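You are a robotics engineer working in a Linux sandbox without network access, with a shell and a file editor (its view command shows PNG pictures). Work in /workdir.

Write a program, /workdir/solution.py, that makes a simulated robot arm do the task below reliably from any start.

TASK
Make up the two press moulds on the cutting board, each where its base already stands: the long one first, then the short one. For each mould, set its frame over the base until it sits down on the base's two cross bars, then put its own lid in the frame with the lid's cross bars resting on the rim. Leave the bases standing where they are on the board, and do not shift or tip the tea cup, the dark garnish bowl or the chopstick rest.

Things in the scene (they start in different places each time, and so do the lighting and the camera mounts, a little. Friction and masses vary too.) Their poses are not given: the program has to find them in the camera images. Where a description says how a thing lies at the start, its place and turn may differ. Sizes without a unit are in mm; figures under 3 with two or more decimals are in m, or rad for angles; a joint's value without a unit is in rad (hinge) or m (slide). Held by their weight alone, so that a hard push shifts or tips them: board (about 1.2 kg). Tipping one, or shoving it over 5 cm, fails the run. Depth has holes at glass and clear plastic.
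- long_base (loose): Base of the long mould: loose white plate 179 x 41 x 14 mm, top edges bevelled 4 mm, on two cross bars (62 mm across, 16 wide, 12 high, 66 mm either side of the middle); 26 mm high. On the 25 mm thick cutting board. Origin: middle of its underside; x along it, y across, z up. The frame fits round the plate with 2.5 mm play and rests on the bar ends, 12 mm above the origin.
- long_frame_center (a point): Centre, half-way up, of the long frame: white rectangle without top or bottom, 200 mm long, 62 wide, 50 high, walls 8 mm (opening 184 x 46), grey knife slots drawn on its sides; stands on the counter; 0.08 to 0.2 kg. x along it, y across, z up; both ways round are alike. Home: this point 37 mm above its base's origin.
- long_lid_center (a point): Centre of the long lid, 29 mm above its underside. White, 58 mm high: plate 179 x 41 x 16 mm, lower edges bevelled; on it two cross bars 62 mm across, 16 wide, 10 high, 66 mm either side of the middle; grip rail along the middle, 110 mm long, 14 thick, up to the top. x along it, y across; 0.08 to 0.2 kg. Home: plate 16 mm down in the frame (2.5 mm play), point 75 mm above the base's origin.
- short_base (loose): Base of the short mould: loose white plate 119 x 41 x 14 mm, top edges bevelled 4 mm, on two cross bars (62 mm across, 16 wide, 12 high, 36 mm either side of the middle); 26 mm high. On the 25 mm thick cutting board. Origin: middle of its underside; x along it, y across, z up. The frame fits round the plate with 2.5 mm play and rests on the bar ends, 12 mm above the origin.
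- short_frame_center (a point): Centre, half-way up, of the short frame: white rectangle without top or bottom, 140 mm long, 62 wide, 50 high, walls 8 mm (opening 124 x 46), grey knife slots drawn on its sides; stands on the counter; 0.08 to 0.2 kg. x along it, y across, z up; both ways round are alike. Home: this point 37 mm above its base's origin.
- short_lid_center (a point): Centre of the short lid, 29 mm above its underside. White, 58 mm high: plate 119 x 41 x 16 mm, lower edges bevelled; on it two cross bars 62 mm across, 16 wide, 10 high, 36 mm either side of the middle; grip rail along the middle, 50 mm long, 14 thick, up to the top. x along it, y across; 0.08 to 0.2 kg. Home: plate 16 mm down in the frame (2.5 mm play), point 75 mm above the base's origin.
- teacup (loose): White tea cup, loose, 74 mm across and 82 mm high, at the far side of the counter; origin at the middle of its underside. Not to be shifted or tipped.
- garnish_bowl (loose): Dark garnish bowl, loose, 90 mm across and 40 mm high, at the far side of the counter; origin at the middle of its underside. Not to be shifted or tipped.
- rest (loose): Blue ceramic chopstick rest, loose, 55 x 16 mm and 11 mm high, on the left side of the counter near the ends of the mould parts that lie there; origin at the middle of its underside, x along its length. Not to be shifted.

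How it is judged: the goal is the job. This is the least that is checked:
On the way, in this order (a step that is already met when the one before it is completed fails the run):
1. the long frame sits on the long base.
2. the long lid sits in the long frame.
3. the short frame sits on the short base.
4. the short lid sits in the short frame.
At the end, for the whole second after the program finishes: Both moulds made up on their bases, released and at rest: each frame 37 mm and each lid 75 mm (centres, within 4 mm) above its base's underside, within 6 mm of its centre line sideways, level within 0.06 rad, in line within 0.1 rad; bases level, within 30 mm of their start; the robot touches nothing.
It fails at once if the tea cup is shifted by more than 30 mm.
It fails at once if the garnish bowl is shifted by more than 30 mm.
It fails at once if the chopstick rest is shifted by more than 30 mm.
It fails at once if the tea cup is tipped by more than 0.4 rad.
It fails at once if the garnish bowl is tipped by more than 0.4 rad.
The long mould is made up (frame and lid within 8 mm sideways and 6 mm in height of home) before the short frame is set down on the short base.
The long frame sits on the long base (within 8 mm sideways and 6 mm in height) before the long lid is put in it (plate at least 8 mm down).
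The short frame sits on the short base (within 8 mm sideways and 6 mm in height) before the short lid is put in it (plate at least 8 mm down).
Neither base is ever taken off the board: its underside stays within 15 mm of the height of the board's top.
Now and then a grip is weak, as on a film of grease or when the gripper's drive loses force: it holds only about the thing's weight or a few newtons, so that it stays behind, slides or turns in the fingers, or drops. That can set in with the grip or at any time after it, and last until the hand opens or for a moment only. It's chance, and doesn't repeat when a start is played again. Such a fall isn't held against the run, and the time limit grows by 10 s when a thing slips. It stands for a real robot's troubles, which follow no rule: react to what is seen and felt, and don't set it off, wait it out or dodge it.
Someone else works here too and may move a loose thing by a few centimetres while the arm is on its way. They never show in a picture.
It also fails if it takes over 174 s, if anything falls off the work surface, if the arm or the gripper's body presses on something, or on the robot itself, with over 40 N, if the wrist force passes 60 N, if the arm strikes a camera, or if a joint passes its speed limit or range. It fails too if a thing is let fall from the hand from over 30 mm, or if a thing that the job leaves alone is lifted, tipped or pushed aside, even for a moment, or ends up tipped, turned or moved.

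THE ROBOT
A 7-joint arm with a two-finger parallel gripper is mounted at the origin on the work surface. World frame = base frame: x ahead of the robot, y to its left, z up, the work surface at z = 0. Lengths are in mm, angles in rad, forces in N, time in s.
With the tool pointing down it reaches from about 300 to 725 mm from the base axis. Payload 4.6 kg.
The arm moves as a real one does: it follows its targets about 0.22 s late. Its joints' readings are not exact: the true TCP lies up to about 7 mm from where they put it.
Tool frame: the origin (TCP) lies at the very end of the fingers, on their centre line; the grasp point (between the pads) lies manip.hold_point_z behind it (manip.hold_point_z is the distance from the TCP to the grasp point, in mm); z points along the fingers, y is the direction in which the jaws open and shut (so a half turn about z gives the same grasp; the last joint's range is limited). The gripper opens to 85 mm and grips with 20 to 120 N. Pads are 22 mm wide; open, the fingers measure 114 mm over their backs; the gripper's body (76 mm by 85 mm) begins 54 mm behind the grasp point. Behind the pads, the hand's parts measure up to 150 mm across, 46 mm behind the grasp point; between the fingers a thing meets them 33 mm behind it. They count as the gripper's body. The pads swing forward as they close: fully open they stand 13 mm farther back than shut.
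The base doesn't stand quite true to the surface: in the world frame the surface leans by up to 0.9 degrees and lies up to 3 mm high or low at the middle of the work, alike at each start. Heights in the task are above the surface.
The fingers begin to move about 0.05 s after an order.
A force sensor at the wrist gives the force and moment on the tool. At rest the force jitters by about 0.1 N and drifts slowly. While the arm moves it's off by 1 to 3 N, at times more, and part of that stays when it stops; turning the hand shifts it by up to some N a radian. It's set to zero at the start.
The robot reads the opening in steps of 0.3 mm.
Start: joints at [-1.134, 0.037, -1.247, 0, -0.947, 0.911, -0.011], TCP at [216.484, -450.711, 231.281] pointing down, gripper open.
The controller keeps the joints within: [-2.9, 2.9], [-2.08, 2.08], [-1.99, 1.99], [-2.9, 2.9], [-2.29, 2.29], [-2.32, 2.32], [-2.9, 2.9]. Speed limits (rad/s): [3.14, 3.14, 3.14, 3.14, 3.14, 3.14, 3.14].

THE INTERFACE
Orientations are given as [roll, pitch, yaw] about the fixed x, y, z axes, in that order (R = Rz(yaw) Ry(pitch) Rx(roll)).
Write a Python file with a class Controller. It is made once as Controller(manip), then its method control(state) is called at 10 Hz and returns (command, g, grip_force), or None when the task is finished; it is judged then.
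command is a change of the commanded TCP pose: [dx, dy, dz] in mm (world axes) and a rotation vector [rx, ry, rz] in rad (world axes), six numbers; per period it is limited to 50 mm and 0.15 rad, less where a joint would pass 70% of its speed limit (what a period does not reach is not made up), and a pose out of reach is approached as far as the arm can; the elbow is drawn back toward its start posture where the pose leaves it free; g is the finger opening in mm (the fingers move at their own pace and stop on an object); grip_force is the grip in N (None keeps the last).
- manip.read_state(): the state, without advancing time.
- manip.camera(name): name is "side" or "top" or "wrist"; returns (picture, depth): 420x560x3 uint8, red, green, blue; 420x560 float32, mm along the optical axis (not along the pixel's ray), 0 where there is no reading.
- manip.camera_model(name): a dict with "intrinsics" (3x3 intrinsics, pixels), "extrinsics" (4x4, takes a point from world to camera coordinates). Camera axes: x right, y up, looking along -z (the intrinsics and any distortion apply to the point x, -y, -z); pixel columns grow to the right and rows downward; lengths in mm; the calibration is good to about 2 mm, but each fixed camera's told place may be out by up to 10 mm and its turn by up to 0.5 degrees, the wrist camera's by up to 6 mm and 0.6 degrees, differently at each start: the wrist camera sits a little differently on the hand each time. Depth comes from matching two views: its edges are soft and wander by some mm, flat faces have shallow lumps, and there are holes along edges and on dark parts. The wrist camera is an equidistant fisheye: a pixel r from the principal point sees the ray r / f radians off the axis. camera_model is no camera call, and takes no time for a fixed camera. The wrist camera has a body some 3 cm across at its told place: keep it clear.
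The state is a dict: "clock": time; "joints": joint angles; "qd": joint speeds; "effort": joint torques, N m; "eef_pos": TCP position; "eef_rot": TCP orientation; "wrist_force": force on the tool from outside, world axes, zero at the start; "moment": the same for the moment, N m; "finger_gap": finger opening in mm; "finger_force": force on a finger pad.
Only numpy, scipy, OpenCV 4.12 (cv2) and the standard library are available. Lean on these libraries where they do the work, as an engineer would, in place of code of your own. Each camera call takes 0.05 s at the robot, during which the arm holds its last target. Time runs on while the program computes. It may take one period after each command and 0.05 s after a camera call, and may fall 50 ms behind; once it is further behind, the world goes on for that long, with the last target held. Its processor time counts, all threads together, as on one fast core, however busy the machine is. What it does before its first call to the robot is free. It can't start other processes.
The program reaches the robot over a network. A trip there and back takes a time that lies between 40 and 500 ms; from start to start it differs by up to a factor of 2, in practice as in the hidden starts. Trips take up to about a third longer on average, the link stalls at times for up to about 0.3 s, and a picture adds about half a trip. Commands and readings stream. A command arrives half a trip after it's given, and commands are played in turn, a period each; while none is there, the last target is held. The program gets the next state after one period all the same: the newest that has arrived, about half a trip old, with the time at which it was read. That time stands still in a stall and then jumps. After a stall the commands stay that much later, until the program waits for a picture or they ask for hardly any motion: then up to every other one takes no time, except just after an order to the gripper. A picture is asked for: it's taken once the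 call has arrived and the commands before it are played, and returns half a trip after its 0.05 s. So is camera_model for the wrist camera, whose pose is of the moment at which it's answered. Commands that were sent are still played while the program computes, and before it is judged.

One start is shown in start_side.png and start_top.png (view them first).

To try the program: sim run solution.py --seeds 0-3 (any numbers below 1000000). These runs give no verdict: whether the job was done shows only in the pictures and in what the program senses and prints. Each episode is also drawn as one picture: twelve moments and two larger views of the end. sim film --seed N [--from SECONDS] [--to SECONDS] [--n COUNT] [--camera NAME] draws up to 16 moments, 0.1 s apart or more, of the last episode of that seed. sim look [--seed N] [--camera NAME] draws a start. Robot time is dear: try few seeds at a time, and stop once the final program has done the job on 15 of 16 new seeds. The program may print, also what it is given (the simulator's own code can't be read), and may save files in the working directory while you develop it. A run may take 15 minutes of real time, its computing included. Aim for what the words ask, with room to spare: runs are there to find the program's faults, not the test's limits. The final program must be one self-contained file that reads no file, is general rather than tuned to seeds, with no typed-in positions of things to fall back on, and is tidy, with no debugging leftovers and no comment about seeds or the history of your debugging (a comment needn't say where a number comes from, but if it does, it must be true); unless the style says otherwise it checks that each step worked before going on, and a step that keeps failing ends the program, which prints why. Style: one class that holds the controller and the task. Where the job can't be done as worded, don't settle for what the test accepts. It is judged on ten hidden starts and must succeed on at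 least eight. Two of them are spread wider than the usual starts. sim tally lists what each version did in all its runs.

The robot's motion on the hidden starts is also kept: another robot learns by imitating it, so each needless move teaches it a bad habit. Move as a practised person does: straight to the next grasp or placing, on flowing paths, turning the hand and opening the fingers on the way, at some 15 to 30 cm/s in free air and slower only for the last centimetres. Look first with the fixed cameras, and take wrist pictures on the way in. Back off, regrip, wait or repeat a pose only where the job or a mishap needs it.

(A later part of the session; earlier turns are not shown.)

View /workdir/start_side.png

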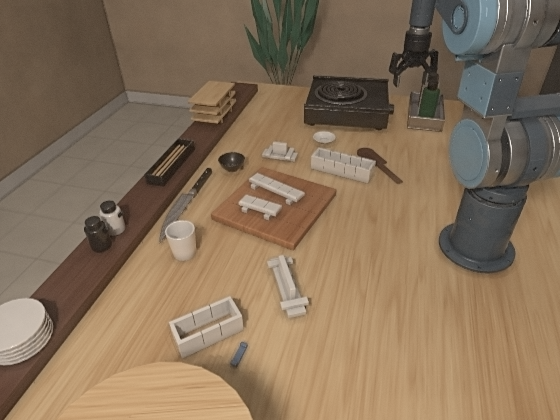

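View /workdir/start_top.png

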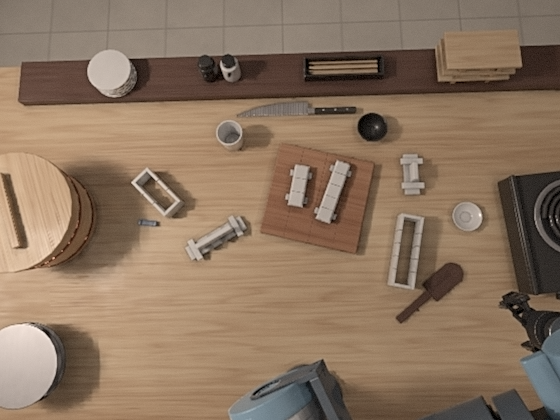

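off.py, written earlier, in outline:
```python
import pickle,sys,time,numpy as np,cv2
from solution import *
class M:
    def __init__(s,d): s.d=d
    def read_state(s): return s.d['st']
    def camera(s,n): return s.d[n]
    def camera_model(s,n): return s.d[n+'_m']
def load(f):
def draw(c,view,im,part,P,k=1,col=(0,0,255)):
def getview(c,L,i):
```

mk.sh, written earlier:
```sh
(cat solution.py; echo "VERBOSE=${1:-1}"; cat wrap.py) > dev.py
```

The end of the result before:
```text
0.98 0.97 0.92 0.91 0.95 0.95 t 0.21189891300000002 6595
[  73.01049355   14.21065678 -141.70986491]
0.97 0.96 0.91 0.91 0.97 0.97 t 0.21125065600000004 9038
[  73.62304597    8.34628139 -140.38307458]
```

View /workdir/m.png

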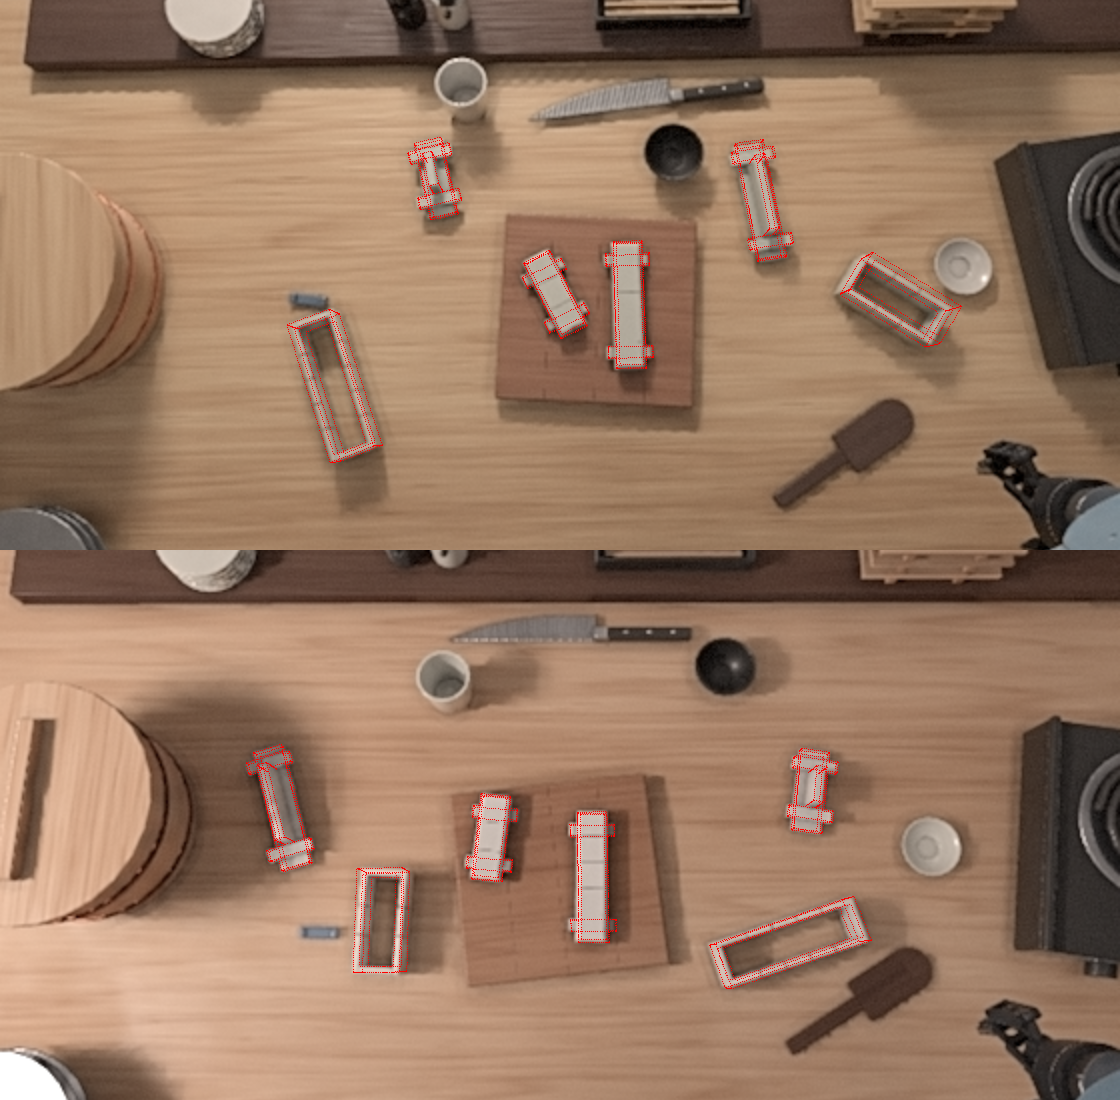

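```bash
cd /workdir; sh mk.sh; sim run dev.py --seeds 0
```

```text
seed 0: ran (41.59 s, 0.21 s of it while the program computed)
  peaks (forces smoothed over 0.04 s; joint_speed as a share of its limit): {'wrist_N': 23.27, 'joint_speed': 0.25}
  printed:
    2.8 #2 long frame seen 146 miss 0 moved [-3.6 -0.3 -1.7] rot [-0.021  0.007  0.   ] z -0.4 tilt 0.001
    6.5 #3 long frame seen 51 miss 0 moved [ 1.6 -0.3 -0.7] rot [-0.    -0.     0.002] z 80.4 tilt 0.019
    6.5 #3 long base seen 241 miss 0 moved [-1.   5.4  0.9] rot [ 0.004 -0.018  0.005] z 24.8 tilt 0.006
    8.3 #4 long frame seen 54 miss 0 moved [-0.2  0.1 -1.3] rot [-0.004  0.001 -0.002] z 36.2 tilt 0.002
    8.3 #4 long base seen 200 miss 0 moved [-0.8 -1.8 -0.1] rot [-0.004  0.001 -0.01 ] z 24.8 tilt 0.010
      8.3 SEAT long frame True [ 0.9  1.7 -0.5] tilt 0.009 yaw -0.008
    11.3 #5 long lid seen 188 miss 1 moved [-4.2  7.9  4.8] rot [ 0.018 -0.019  0.016] z -0.2 tilt 0.004
    15.5 #6 long lid seen 115 miss 0 moved [-2.3  0.8 -0.7] rot [0.015 0.    0.001] z 116.4 tilt 0.014
    15.5 #6 long frame seen 28 miss 0 moved [0.2 2.3 0.1] rot [0.019 0.002 0.   ] z 36.0 tilt 0.020
    17.5 #7 long lid seen 159 miss 0 moved [ 0.1  0.4 -0.3] rot [0.024 0.006 0.004] z 70.5 tilt 0.004
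    17.5 #7 long frame seen 36 miss 0 moved [-0.5 -2.7  0.3] rot [-0.022 -0.     0.001] z 36.3 tilt 0.004
      17.5 SEAT long lid True [0.5 1.5 0.2] tilt 0.005 yaw -0.003
    19.8 #8 short frame seen 126 miss 0 moved [-5.5  4.2  1.2] rot [ 0.02  -0.018 -0.039] z -0.4 tilt 0.002
    22.2 s, short frame: it slipped out of the fingers
    23.3 #9 short base seen 217 miss 0 moved [ 4.3 -8.3  1. ] rot [-0.018  0.015 -0.017] z 24.7 tilt 0.002
    23.3 #9 short frame seen 126 miss 0 moved [-4.4  6.4  1.8] rot [ 0.02  -0.018  0.001] z -0.4 tilt 0.002
      23.3 SEAT short frame False [ 131.7 -135.6  -36.7] tilt 0.004 yaw -0.075
    24.6 #10 short frame seen 126 miss 0 moved [ 1.2 -0.8  0.2] rot [ 0.009 -0.001  0.001] z -0.4 tilt 0.009
    27.8 #11 short frame seen 73 miss 0 moved [-0.6  0.1 -1.4] rot [-0.004 -0.001  0.001] z 79.0 tilt 0.002
    27.8 #11 short base seen 117 miss 0 moved [-4.1  8.   1.3] rot [ 0.001  0.003 -0.006] z 24.7 tilt 0.001
    29.8 #12 short frame seen 65 miss 0 moved [ 0.1 -0.5 -1.2] rot [-0.004 -0.006 -0.001] z 36.3 tilt 0.007
    29.8 #12 short base seen 143 miss 0 moved [ 2.8 -2.1 -0.2] rot [0.005 0.002 0.003] z 24.7 tilt 0.005
      29.8 SEAT short frame True [-2.9  2.6 -0.3] tilt 0.004 yaw 0.004
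    32.8 #13 short lid seen 146 miss 0 moved [-0.2  3.3 -0.5] rot [-0.011  0.011 -0.001] z -0.2 tilt 0.005
    37.1 #14 short lid seen 90 miss 0 moved [ 2.2 -0.7  0.6] rot [-0.008  0.011 -0.001] z 119.4 tilt 0.020
    37.1 #14 short frame seen 13 miss 0 moved [ 0.3  3.1 -1.8] rot [ 0.011 -0.014 -0.001] z 35.1 tilt 0.023
    39.1 #15 short lid seen 111 miss 0 moved [ 0.3 -0.1  1.3] rot [-0.005 -0.018  0.003] z 70.3 tilt 0.013
    39.1 #15 short frame seen 36 miss 0 moved [-0.1 -2.7  2.1] rot [-0.01   0.02   0.002] z 36.4 tilt 0.003
      39.1 SEAT short lid True [-0.8  2.4 -0. ] tilt 0.015 yaw -0.002
    Both moulds are made up.
    log ca0744c0
seed 0 drawn, picture: /workdir/pics/film_3_0.png
1 run
```

View /workdir/pics/film_3_0.png

```bash
cd /workdir; cat > show.py <<'E'
from off import *
c,d,L=load(sys.argv[1]); refit=len(sys.argv)>3
ims=[]
for i in map(int,sys.argv[2].split(',')):
    v,V=getview(c,L,i)
    im=cv2.resize(v.picture[...,::-1],None,fx=2,fy=2,interpolation=2)
    h=apply(inv(v.floor),v.points)[...,2]
    hm=cv2.applyColorMap(np.clip((h+5)*1.5,0,255).astype('u1'),cv2.COLORMAP_TURBO);hm[L['pics'][i][1][1]==0]=0
    hm=cv2.resize(hm,None,fx=2,fy=2,interpolation=0)
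    for k,(j,n,e,r) in enumerate(f for f in L['fits'] if f[0]==i):
        p=c.parts[n]
        if refit: r=c.fit(v,p,e)
        col=[(0,0,255),(255,0,0),(0,160,0)][k%3]
        draw(c,v,im,p,r,2,col)
        pts,nr,er=c.outline_terms(v,p,r,2,3)
        for u,w in c.project(v,pts+nr*er[:,None])[0]:
            cv2.circle(hm,(int(u*2+1),int(w*2+1)),1,(255,255,255),-1); cv2.circle(im,(int(u*2+1),int(w*2+1)),1,col,-1)
    ims.append(np.vstack([im[:760,290:790],hm[:760,290:790]]))
cv2.imwrite('m.png',np.hstack(ims))
E
python3 show.py ca0744c0 2,3,4,6; cp m.png m2.png; python3 show.py ca0744c0 11,12,14,15
python3 - <<'E'
import pickle,numpy as np
np.set_printoptions(suppress=True,linewidth=200,precision=1)
L=pickle.load(open('/workdir/data/ca0744c0.pkl','rb'))
for st,t,o,dt,h in L['ticks'][:100]+L['ticks'][175:215]: print('%.2f'%st['clock'],t[:3,3],st['eef_pos'],o,'%.1f %.1f'%(st['finger_gap'],st['finger_force']),st['wrist_force'],'%.2f'%dt)
for v in L['views']: print(v['idx'],L['pics'][v['idx']][2]['clock'],v['tool'][:3,3]-v['target'][:3,3])
E
```

View /workdir/m2.png

View /workdir/m.png

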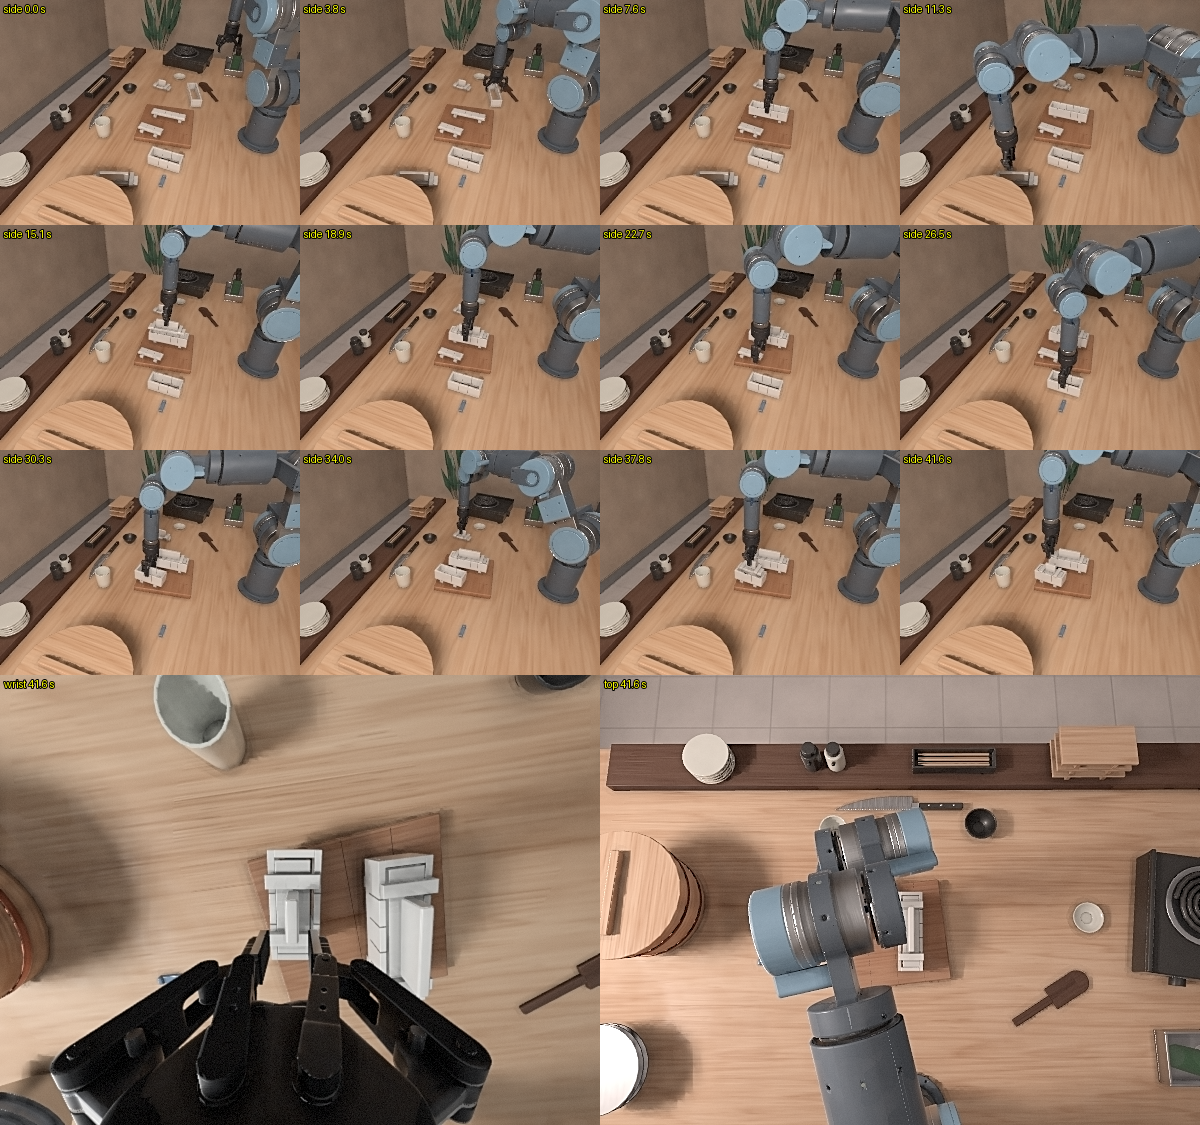

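```text
0.00 [ 217.8 -448.9  230.1] [ 216.4 -450.5  231.1] 85.0 85.4 0.0 [0. 0. 0.] 0.31
0.76 [ 223.1 -442.4  226.5] [ 216.4 -450.5  231.1] 85.0 85.4 0.0 [-0.   0.1  0.1] 0.00
0.85 [ 233.7 -429.3  219.3] [ 216.4 -450.5  231.1] 85.0 84.9 0.0 [-0.  -0.1 -0. ] 0.00
0.95 [ 248.3 -411.3  209.4] [ 216.9 -450.1  231.1] 80 84.9 0.0 [-0.4 -0.7  0.1] 0.00
1.05 [ 264.3 -391.7  198.5] [ 219.5 -447.3  229.5] 80 84.9 0.0 [-0.6 -0.5  0.4] 0.00
1.15 [ 280.2 -372.1  187.7] [ 225.6 -439.9  225.3] 80 80.4 0.0 [-0.1 -0.5  0.2] 0.00
1.26 [ 296.2 -352.5  176.8] [ 236.8 -426.5  217.9] 80 80.1 0.0 [-0.7 -0.4  0.1] 0.00
1.35 [ 312.1 -332.8  166. ] [ 248.9 -412.   209.8] 80 80.1 0.0 [-0.4  0.5 -1.1] 0.00
1.46 [ 328.1 -313.2  155.1] [ 264.5 -393.2  199.4] 80 80.1 0.0 [-0.  -0.4 -0.6] 0.00
1.55 [ 342.7 -295.2  144.3] [ 278.5 -376.2  190. ] 80 80.1 0.0 [-0.   0.4  0.2] 0.00
1.65 [ 353.4 -282.2  133.4] [ 294.1 -357.1  179.4] 80 80.1 0.0 [0.4 0.6 1. ] 0.00
1.76 [ 358.7 -275.6  122.6] [ 311.3 -336.1  167.7] 80 80.1 0.0 [ 0.2  0.3 -0.6] 0.00
1.85 [ 360.  -274.   111.7] [ 325.2 -318.6  157.7] 80 80.1 0.0 [ 1.3  0.  -0.4] 0.00
1.95 [ 360.  -274.   101.8] [ 338.2 -301.2  146.8] 80 80.1 0.0 [ 1.9  0.3 -0.3] 0.00
2.06 [ 360.  -274.    94.5] [ 349.2 -287.6  135.3] 80 80.1 0.0 [1.1 0.5 0.2] 0.00
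2.16 [ 360.  -274.    90.9] [ 355.2 -280.1  124.7] 80 80.1 0.0 [ 0.3  0.5 -0.2] 0.00
2.25 [ 360. -274.   90.] [ 357.9 -276.8  114.8] 80 80.1 0.0 [0.9 0.2 0.3] 0.00
2.36 [ 360. -274.   90.] [ 359.2 -275.1  104.6] 80 80.1 0.0 [ 0.4  0.3 -0.5] 0.00
2.45 [ 360. -274.   90.] [ 359.6 -274.5   98.2] 80 80.1 0.0 [ 0.5  0.4 -0.5] 0.00
2.55 [ 359.9 -274.8   87.2] [ 359.8 -274.4   93.9] 80 80.1 0.0 [ 0.5 -0.2 -0.3] 0.03
2.86 [ 359.8 -276.4   79. ] [ 360.1 -274.3   90.6] 80 80.1 0.0 [ 0.5 -0.1  0.1] 0.00
2.95 [ 359.9 -277.3   68. ] [ 360.1 -274.3   90.3] 80 80.1 0.0 [ 0.6 -0.1  0.1] 0.00
3.05 [ 360.1 -277.3   57. ] [ 359.8 -274.6   88.9] 80 80.1 0.0 [ 0.7 -0.3  0.5] 0.00
3.15 [ 360.4 -277.3   46. ] [ 359.8 -275.5   85.2] 80 80.1 0.0 [ 0.8 -0.1  0. ] 0.00
3.25 [ 360.6 -277.3   35.1] [ 360.1 -276.2   78.3] 80 80.1 0.0 [ 0.7 -0.3  0.4] 0.00
3.36 [ 360.8 -277.3   26.9] [ 360.3 -277.    68.6] 80 80.1 0.0 [ 0.5 -0.7 -0.1] 0.00
3.45 [ 360.9 -277.3   24.3] [ 360.3 -277.4   59.1] 80 80.1 0.0 [ 0.3 -0.1  0.6] 0.00
3.55 [ 360.9 -277.3   24.3] [ 360.5 -277.5   48.3] 80 80.1 0.0 [ 0.9 -0.7 -0.5] 0.00
3.65 [ 360.9 -277.3   24.3] [ 360.7 -277.5   38.4] 80 80.1 0.0 [ 0.3 -0.1 -0.5] 0.00
3.75 [ 360.9 -277.3   24.3] [ 360.7 -277.5   31.2] 0.0 80.1 0.0 [ 0.6 -0.  -0.6] 0.00
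3.86 [ 360.9 -277.3   24.3] [ 360.7 -277.5   27.1] 0.0 80.1 0.0 [ 0.6 -0.2 -0.1] 0.00
3.95 [ 360.9 -277.3   24.3] [ 360.8 -277.6   25.7] 0.0 75.6 0.0 [ 0.6  0.1 -0.2] 0.00
4.05 [ 360.9 -277.3   24.3] [ 360.9 -277.6   25.1] 0.0 61.7 16.6 [ 3.2  2.  30.6] 0.00
4.16 [ 360.9 -277.3   25.7] [ 361.  -277.6   25.2] 0.0 61.7 20.5 [-3.8  2.6 21.8] 0.01
4.26 [ 360.9 -277.3   31.2] [ 361.  -277.6   25.2] 0.0 61.7 20.5 [-4.7  3.9 22. ] 0.00
4.36 [ 360.9 -277.3   42.3] [ 361.  -277.6   25.2] 0.0 61.7 20.5 [-5.3  4.6 22.2] 0.00
4.45 [ 360.9 -277.3   57.6] [ 361.  -277.6   25.2] 0.0 61.7 21.1 [-2.9  2.6 11.7] 0.00
4.55 [ 361.6 -275.2   74.3] [ 360.9 -277.6   26.3] 0.0 61.4 24.4 [ 0.9  0.4 -2. ] 0.00
4.65 [ 364.4 -267.1   89.6] [ 360.7 -277.4   32.2] 0.0 61.4 24.4 [ 0.9  0.  -2.1] 0.00
4.75 [ 370.  -250.9  100.7] [ 360.8 -277.5   42.8] 0.0 61.4 24.4 [ 0.3 -0.8 -1.3] 0.00
4.86 [ 377.7 -228.6  106.3] [ 361.3 -276.9   57.8] 0.0 61.4 24.4 [ 0.8 -1.  -1.7] 0.00
4.95 [ 386.1 -204.2  107.7] [ 362.7 -273.7   71.6] 0.0 61.4 24.4 [ 0.6 -0.6 -1.2] 0.00
5.05 [ 394.5 -179.8  107.7] [ 366.  -265.    85.5] 0.0 61.4 24.4 [-0.1 -1.2 -1.2] 0.00
5.15 [ 402.9 -155.5  107.7] [ 371.4 -250.1   96.2] 0.0 61.4 24.4 [-1.9 -1.2 -2.1] 0.00
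5.25 [ 411.4 -131.1  107.7] [ 378.6 -230.4  103. ] 0.0 61.4 24.4 [-0.7 -2.  -0.6] 0.00
5.36 [ 419.8 -106.7  107.7] [ 387.7 -206.4  107.1] 0.0 61.4 24.4 [-1.   0.1 -0.6] 0.00
5.46 [428.2 -82.4 107.7] [ 395.8 -182.8  108.3] 0.0 61.4 24.4 [-2.3 -0.4 -0.7] 0.00
5.55 [436.6 -58.  107.7] [ 403.4 -160.7  108.8] 0.0 61.4 24.4 [-2.   0.3  0.2] 0.00
5.66 [444.3 -35.7 107.7] [ 412.  -134.3  108.8] 0.0 61.4 24.4 [-2.   0.2 -0.9] 0.00
5.75 [449.9 -19.4 107.7] [ 418.8 -111.8  108.6] 0.0 61.4 24.4 [-2.8 -1.3 -0.8] 0.00
5.85 [452.7 -11.3 107.7] [427.1 -87.6 108.6] 0.0 61.4 24.4 [-3.1 -1.2 -1.5] 0.00
5.95 [453.4  -9.3 107.7] [435.2 -64.  108.7] 0.0 61.4 24.4 [-2.3 -0.7 -0.4] 0.00
6.05 [453.4  -9.3 107.7] [442.2 -43.  108.7] 0.0 61.4 24.4 [-3.8 -0.7 -1. ] 0.00
6.15 [453.4  -9.3 107.7] [447.4 -26.9 108.7] 0.0 61.4 24.4 [-4.3 -0.7 -0.8] 0.00
6.25 [453.3  -8.1 105. ] [450.6 -17.2 108.5] 0.0 61.4 24.4 [-4.8 -1.3 -1.1] 0.04
6.56 [453.   -5.7  96.7] [453.2 -10.1 108. ] 0.0 61.4 24.4 [-4.8 -2.1 -1.4] 0.00
6.66 [452.9  -4.5  87.6] [453.3  -9.8 108. ] 0.0 61.4 24.4 [-4.4 -1.7 -1.1] 0.00
6.76 [453.   -4.4  82.5] [453.4  -9.3 107. ] 0.0 61.4 24.4 [-4.6 -1.9 -0.6] 0.00
6.85 [453.1  -4.4  79.4] [453.4  -8.5 103.1] 0.0 61.4 24.4 [-3.9 -2.  -0.4] 0.00
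6.95 [453.1  -4.4  76.4] [453.2  -6.8  96.4] 0.0 61.4 24.4 [-4.8 -1.7 -0.8] 0.00
7.06 [453.2  -4.4  73.4] [453.   -5.4  89.2] 0.0 61.4 24.4 [-4.7 -1.7 -1.3] 0.00
7.16 [453.2  -4.4  70.4] [453.2  -5.   84.6] 0.0 61.4 24.4 [-4.3 -1.1 -0.6] 0.00
7.25 [453.3  -4.4  67.6] [453.3  -4.9  81. ] 0.0 61.4 24.4 [-4.7 -1.6 -1.7] 0.00
7.36 [453.3  -4.4  65.8] [453.3  -4.7  77.2] 0.0 61.4 24.4 [-4.3 -1.9 -1.1] 0.00
7.45 [453.3  -4.4  65.3] [453.3  -4.7  74.3] 0.0 61.4 24.4 [-4.5 -1.5 -1.1] 0.00
7.55 [453.3  -4.4  65.3] [453.3  -4.6  71.2] 0.0 61.4 24.4 [-4.3 -1.6 -1.2] 0.00
7.66 [453.3  -4.4  65.3] [453.4  -4.6  68.5] 0.0 61.4 24.4 [-4.6 -1.6 -1.4] 0.00
7.75 [453.3  -4.4  65.3] [453.4  -4.6  67. ] 73 61.4 24.4 [-4.7 -1.6 -1.4] 0.00
7.86 [453.3  -4.4  65.3] [453.4  -4.6  66.1] 73 61.4 24.4 [-4.4 -1.7 -1.2] 0.00
7.95 [453.3  -4.4  65.3] [453.4  -4.6  65.8] 73 67.3 0.0 [-4.4 -1.6  0.1] 0.00
8.05 [453.3  -4.4  65.3] [453.5  -4.6  65.7] 73 72.9 0.0 [-4.4 -1.5 -0.1] 0.00
8.16 [453.3  -4.4  66.5] [453.5  -4.6  65.6] 73 72.9 0.0 [-4.5 -1.7  0.1] 0.04
8.45 [453.3  -4.4  71.3] [453.5  -4.6  65.5] 73 72.9 0.0 [-4.4 -1.5  0.3] 0.00
8.56 [453.3  -4.4  80.8] [453.5  -4.6  65.5] 73 72.9 0.0 [-4.3 -1.6  0.2] 0.00
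8.65 [453.3  -4.4  92.8] [453.5  -4.6  65.5] 73 72.9 0.0 [-4.2 -1.9 -0.1] 0.00
8.75 [453.9  -2.2 102.4] [453.4  -4.6  67.2] 73 72.9 0.0 [-4.2 -1.6 -0.5] 0.00
8.85 [456.    6.4 107.2] [453.3  -4.6  72.9] 73 72.9 0.0 [-5.  -1.5 -1. ] 0.00
8.96 [460.2  23.6 108.4] [453.5  -4.5  82.5] 73 72.9 0.0 [-4.7 -2.5 -0.3] 0.00
9.06 [466.1  47.3 108.4] [453.9  -3.4  92.3] 40 72.9 0.0 [-5.2 -2.4  0.2] 0.00
9.16 [472.4  73.1 108.4] [455.1   1.1 100.2] 40 72.9 0.0 [-4.3 -2.4  0.3] 0.00
9.25 [478.8  98.9 108.4] [457.2  10.3 104.9] 40 67.3 0.0 [-4.7 -2.6  0.3] 0.00
9.35 [485.1 124.8 108.4] [460.9  26.5 107.2] 40 52.6 0.0 [-4.4 -2.5 -0.1] 0.00
9.45 [491.5 150.6 108.4] [466.3  47.4 108.3] 40 40.3 0.0 [-4.5 -2.1  0.7] 0.00
9.55 [497.8 176.4 108.4] [472.3  71.1 108.7] 40 40.0 0.0 [-4.3 -2.1 -0.6] 0.00
9.65 [504.2 202.3 108.4] [478.4  95.5 109. ] 40 40.0 0.0 [-3.7 -2.6  0.2] 0.00
9.76 [510.6 228.1 108.4] [484.3 120.2 109. ] 40 40.0 0.0 [-4.4 -2.4  0.2] 0.00
9.86 [516.9 253.9 108.4] [490.2 144.1 109.1] 40 40.0 0.0 [-5.6 -2.7 -0.2] 0.00
9.95 [523.3 279.7 108.4] [495.9 167.  109.2] 40 40.0 0.0 [-5.3 -1.8 -0.5] 0.00
10.05 [529.6 305.6 108.4] [502.2 192.4 109.3] 40 40.0 0.0 [-5.  -1.4 -0.5] 0.00
10.15 [536.  331.4 108.4] [508.5 218.1 109.4] 40 40.0 0.0 [-4.9 -1.3 -0.9] 0.00
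10.25 [542.4 357.2 108.4] [514.9 243.9 109.4] 40 40.0 0.0 [-6.4 -2.   0.1] 0.00
10.35 [548.7 383.1 107.5] [521.2 269.8 109.5] 40 40.0 0.0 [-4.9 -3.6 -0.8] 0.00
10.45 [554.5 406.7 104.9] [527.6 295.6 109.5] 40 40.0 0.0 [-5.3 -1.9 -0.6] 0.00
10.56 [558.8 424.  101.5] [534.5 323.7 109.6] 40 40.0 0.0 [-4.6 -2.8  0.2] 0.00
10.66 [560.9 432.6  98.9] [540.9 349.5 109.4] 40 40.0 0.0 [-4.1 -3.7  0.8] 0.00
10.75 [561.4 434.7  98. ] [546.7 372.8 108.5] 40 40.0 0.0 [-5.2 -3.7  1.1] 0.00
10.86 [561.4 434.7  98. ] [552.6 397.6 106.1] 40 40.0 0.0 [-5.4 -3.1 -0.1] 0.00
10.95 [561.4 434.7  98. ] [556.1 413.8 103.4] 40 40.0 0.0 [-4.3 -2.8 -0.1] 0.00
11.05 [559.6 435.8  95.3] [558.4 425.1 100.8] 40 40.0 0.0 [-4.2 -2.2 -0. ] 0.04
11.38 [556.  438.2  87. ] [561.1 434.   98.6] 40 40.0 0.0 [-5.3 -3.3 -0.2] 0.00
19.44 [397.4 282.7  90. ] [404.5 246.7 104. ] 80 80.1 0.0 [-4.9 -0.7 -0.5] 0.00
19.53 [397.4 282.7  90. ] [401.1 262.1  98.1] 80 80.1 0.0 [-5.2 -1.4 -0.3] 0.00
19.64 [395.7 283.4  87.2] [398.9 273.5  93.8] 80 80.1 0.0 [-4.7 -0.7 -0.1] 0.03
19.94 [392.2 284.7  78.9] [397.6 281.6  90.6] 80 80.1 0.0 [-4.6 -1.7  0. ] 0.00
20.03 [390.7 285.6  67.9] [397.7 282.1  90.5] 80 80.1 0.0 [-4.4 -1.9  0.2] 0.00
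20.13 [390.9 285.8  56.9] [397.5 282.8  89.5] 80 80.1 0.0 [-4.1 -2.   0.5] 0.00
20.24 [391.1 286.   45.9] [395.3 283.7  84.8] 80 80.1 0.0 [-4.8 -1.8  0.5] 0.00
20.34 [391.3 286.2  35.7] [393.  284.6  77.2] 80 80.1 0.0 [-4.4 -1.9  0.1] 0.00
20.44 [391.4 286.3  29.1] [391.8 285.2  67.7] 80 80.1 0.0 [-4.5 -1.   0.5] 0.00
20.54 [391.4 286.4  27.1] [391.6 285.7  57.5] 80 80.1 0.0 [-4.5 -1.5  0.6] 0.00
20.64 [391.4 286.4  27.1] [391.5 285.9  47. ] 80 80.1 0.0 [-4.2 -2.1 -0.3] 0.00
20.73 [391.4 286.4  27.1] [391.4 286.   38.8] 80 80.1 0.0 [-4.9 -1.3 -0.9] 0.00
20.84 [391.4 286.4  27.1] [391.4 286.1  32.3] 0.0 80.1 0.0 [-4.4 -1.7 -0.1] 0.00
20.94 [391.4 286.4  27.1] [391.4 286.1  29.5] 0.0 80.1 0.0 [-4.6 -2.  -0.1] 0.00
21.04 [391.4 286.4  27.1] [391.5 286.2  28.3] 0.0 73.2 0.0 [-4.6 -1.6  0.1] 0.00
21.13 [391.4 286.4  27.1] [391.6 286.3  28. ] 0.0 61.7 19.2 [-10.4  -4.   20.3] 0.00
21.23 [391.4 286.4  28.5] [391.6 286.3  28. ] 0.0 61.7 20.6 [-8.3 -5.2 21.1] 0.00
21.34 [391.4 286.4  33.9] [391.6 286.3  27.9] 0.0 61.4 27.0 [-4.7 -2.4  3. ] 0.00
21.43 [391.4 286.4  44.6] [391.6 286.3  27.6] 0.0 61.9 3.5 [-4.3 -1.7  0.3] 0.00
21.54 [392.8 284.5  59.4] [391.6 286.3  27.6] 0.0 61.9 2.7 [-4.4 -1.7 -0.1] 0.00
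21.63 [398.4 277.1  75.5] [391.4 286.2  29.1] 0.0 61.9 2.0 [-4.3 -1.2 -0.8] 0.00
21.74 [409.7 262.3  90.2] [391.3 286.1  35.7] 0.0 61.9 2.0 [-4.4 -1.2 -0.7] 0.00
21.83 [425.1 241.9 101. ] [391.7 285.9  45.1] 0.0 61.7 2.5 [-3.8 -0.6 -0.4] 0.00
21.94 [436.  227.6 108.5] [394.7 282.5  59.6] 80 46.5 0.0 [-4.4 -0.3  0.6] 0.00
22.04 [442.1 219.5 112.8] [401.3 274.3  74.1] 80 31.0 0.0 [-5.1 -0.9  0.6] 0.00
22.14 [444.5 216.4 114.4] [412.  260.7  87.4] 80 28.8 0.0 [-3.9 -0.9 -0.1] 0.00
22.23 [443.1 218.3 114.4] [423.  246.8  97.8] 80 42.5 0.0 [-4.9 -2.1  1.2] 0.00
22.34 [437.6 225.7 114.4] [433.5 232.6 106.5] 80 58.5 0.0 [-3.9 -1.4  0.2] 0.00
22.44 [426.7 240.4 114. ] [439.5 224.1 111. ] 80 72.6 0.0 [-4.2 -1.5  0. ] 0.00
22.54 [413.  258.9 112.9] [441.8 220.4 113.2] 80.0 80.1 0.0 [-3.9 -2.  -0.1] 0.00
22.63 [402.  273.7 111.5] [440.8 221.4 113.9] 80.0 80.1 0.0 [-4.3 -2.6  0.1] 0.00
22.73 [396.6 281.1 110.4] [435.5 228.8 114. ] 80.0 80.1 0.0 [-4.5 -2.   0.9] 0.00
22.83 [395.2 283.  110. ] [426.9 241.6 114.2] 80.0 80.1 0.0 [-3.3 -1.2 -0.2] 0.00
22.93 [395.2 283.  110. ] [416.2 256.3 113.6] 80.0 80.1 0.0 [-5.2  0.   0.4] 0.00
23.04 [395.2 283.  110. ] [406.3 269.9 112.8] 80.0 80.1 0.0 [-5.  -1.2  0.4] 0.00
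23.13 [394.7 283.4 109.2] [400.7 276.8 111.8] 80.0 80.1 0.0 [-4.5 -0.9  0.3] 0.05
23.43 [393.3 284.6 106.2] [395.8 282.3 110.4] 80.0 80.1 0.0 [-4.3 -1.4  0.2] 0.00
23.53 [391.4 286.2 100.9] [395.5 282.5 110.3] 80.0 80.1 0.0 [-4.3 -1.2 -0. ] 0.00
23.63 [389.9 287.4  95.5] [394.7 282.4 109.6] 80 80.1 0.0 [-4.2 -1.7 -0. ] 0.00
23.74 [389.4 287.8  92.5] [394.2 283.  107.9] 80 80.1 0.0 [-4.2 -1.4  0.3] 0.00
2 2.75 [ 0.  -0.3  1. ]
3 6.45 [-0.6 -1.6  0.4]
4 8.35 [ 0.1 -0.2  0.3]
5 11.2833 [-0.7 -1.2  0.7]
6 15.4833 [0.6 1.6 0.6]
7 17.5417 [ 0.3 -0.1  0.1]
8 19.8333 [ 0.3 -2.2  1. ]
9 23.3417 [ 1.  -1.1  0.6]
10 24.5583 [ 0.1 -0.2  0.3]
11 27.7917 [-1.9  2.6  0.3]
12 29.8167 [ 0.1 -0.2  0.3]
13 32.7833 [-0.7  3.5  2.1]
14 37.1 [ 0.3 -1.6  1.3]
15 39.1 [ 0.2 -0.2  0.2]
```

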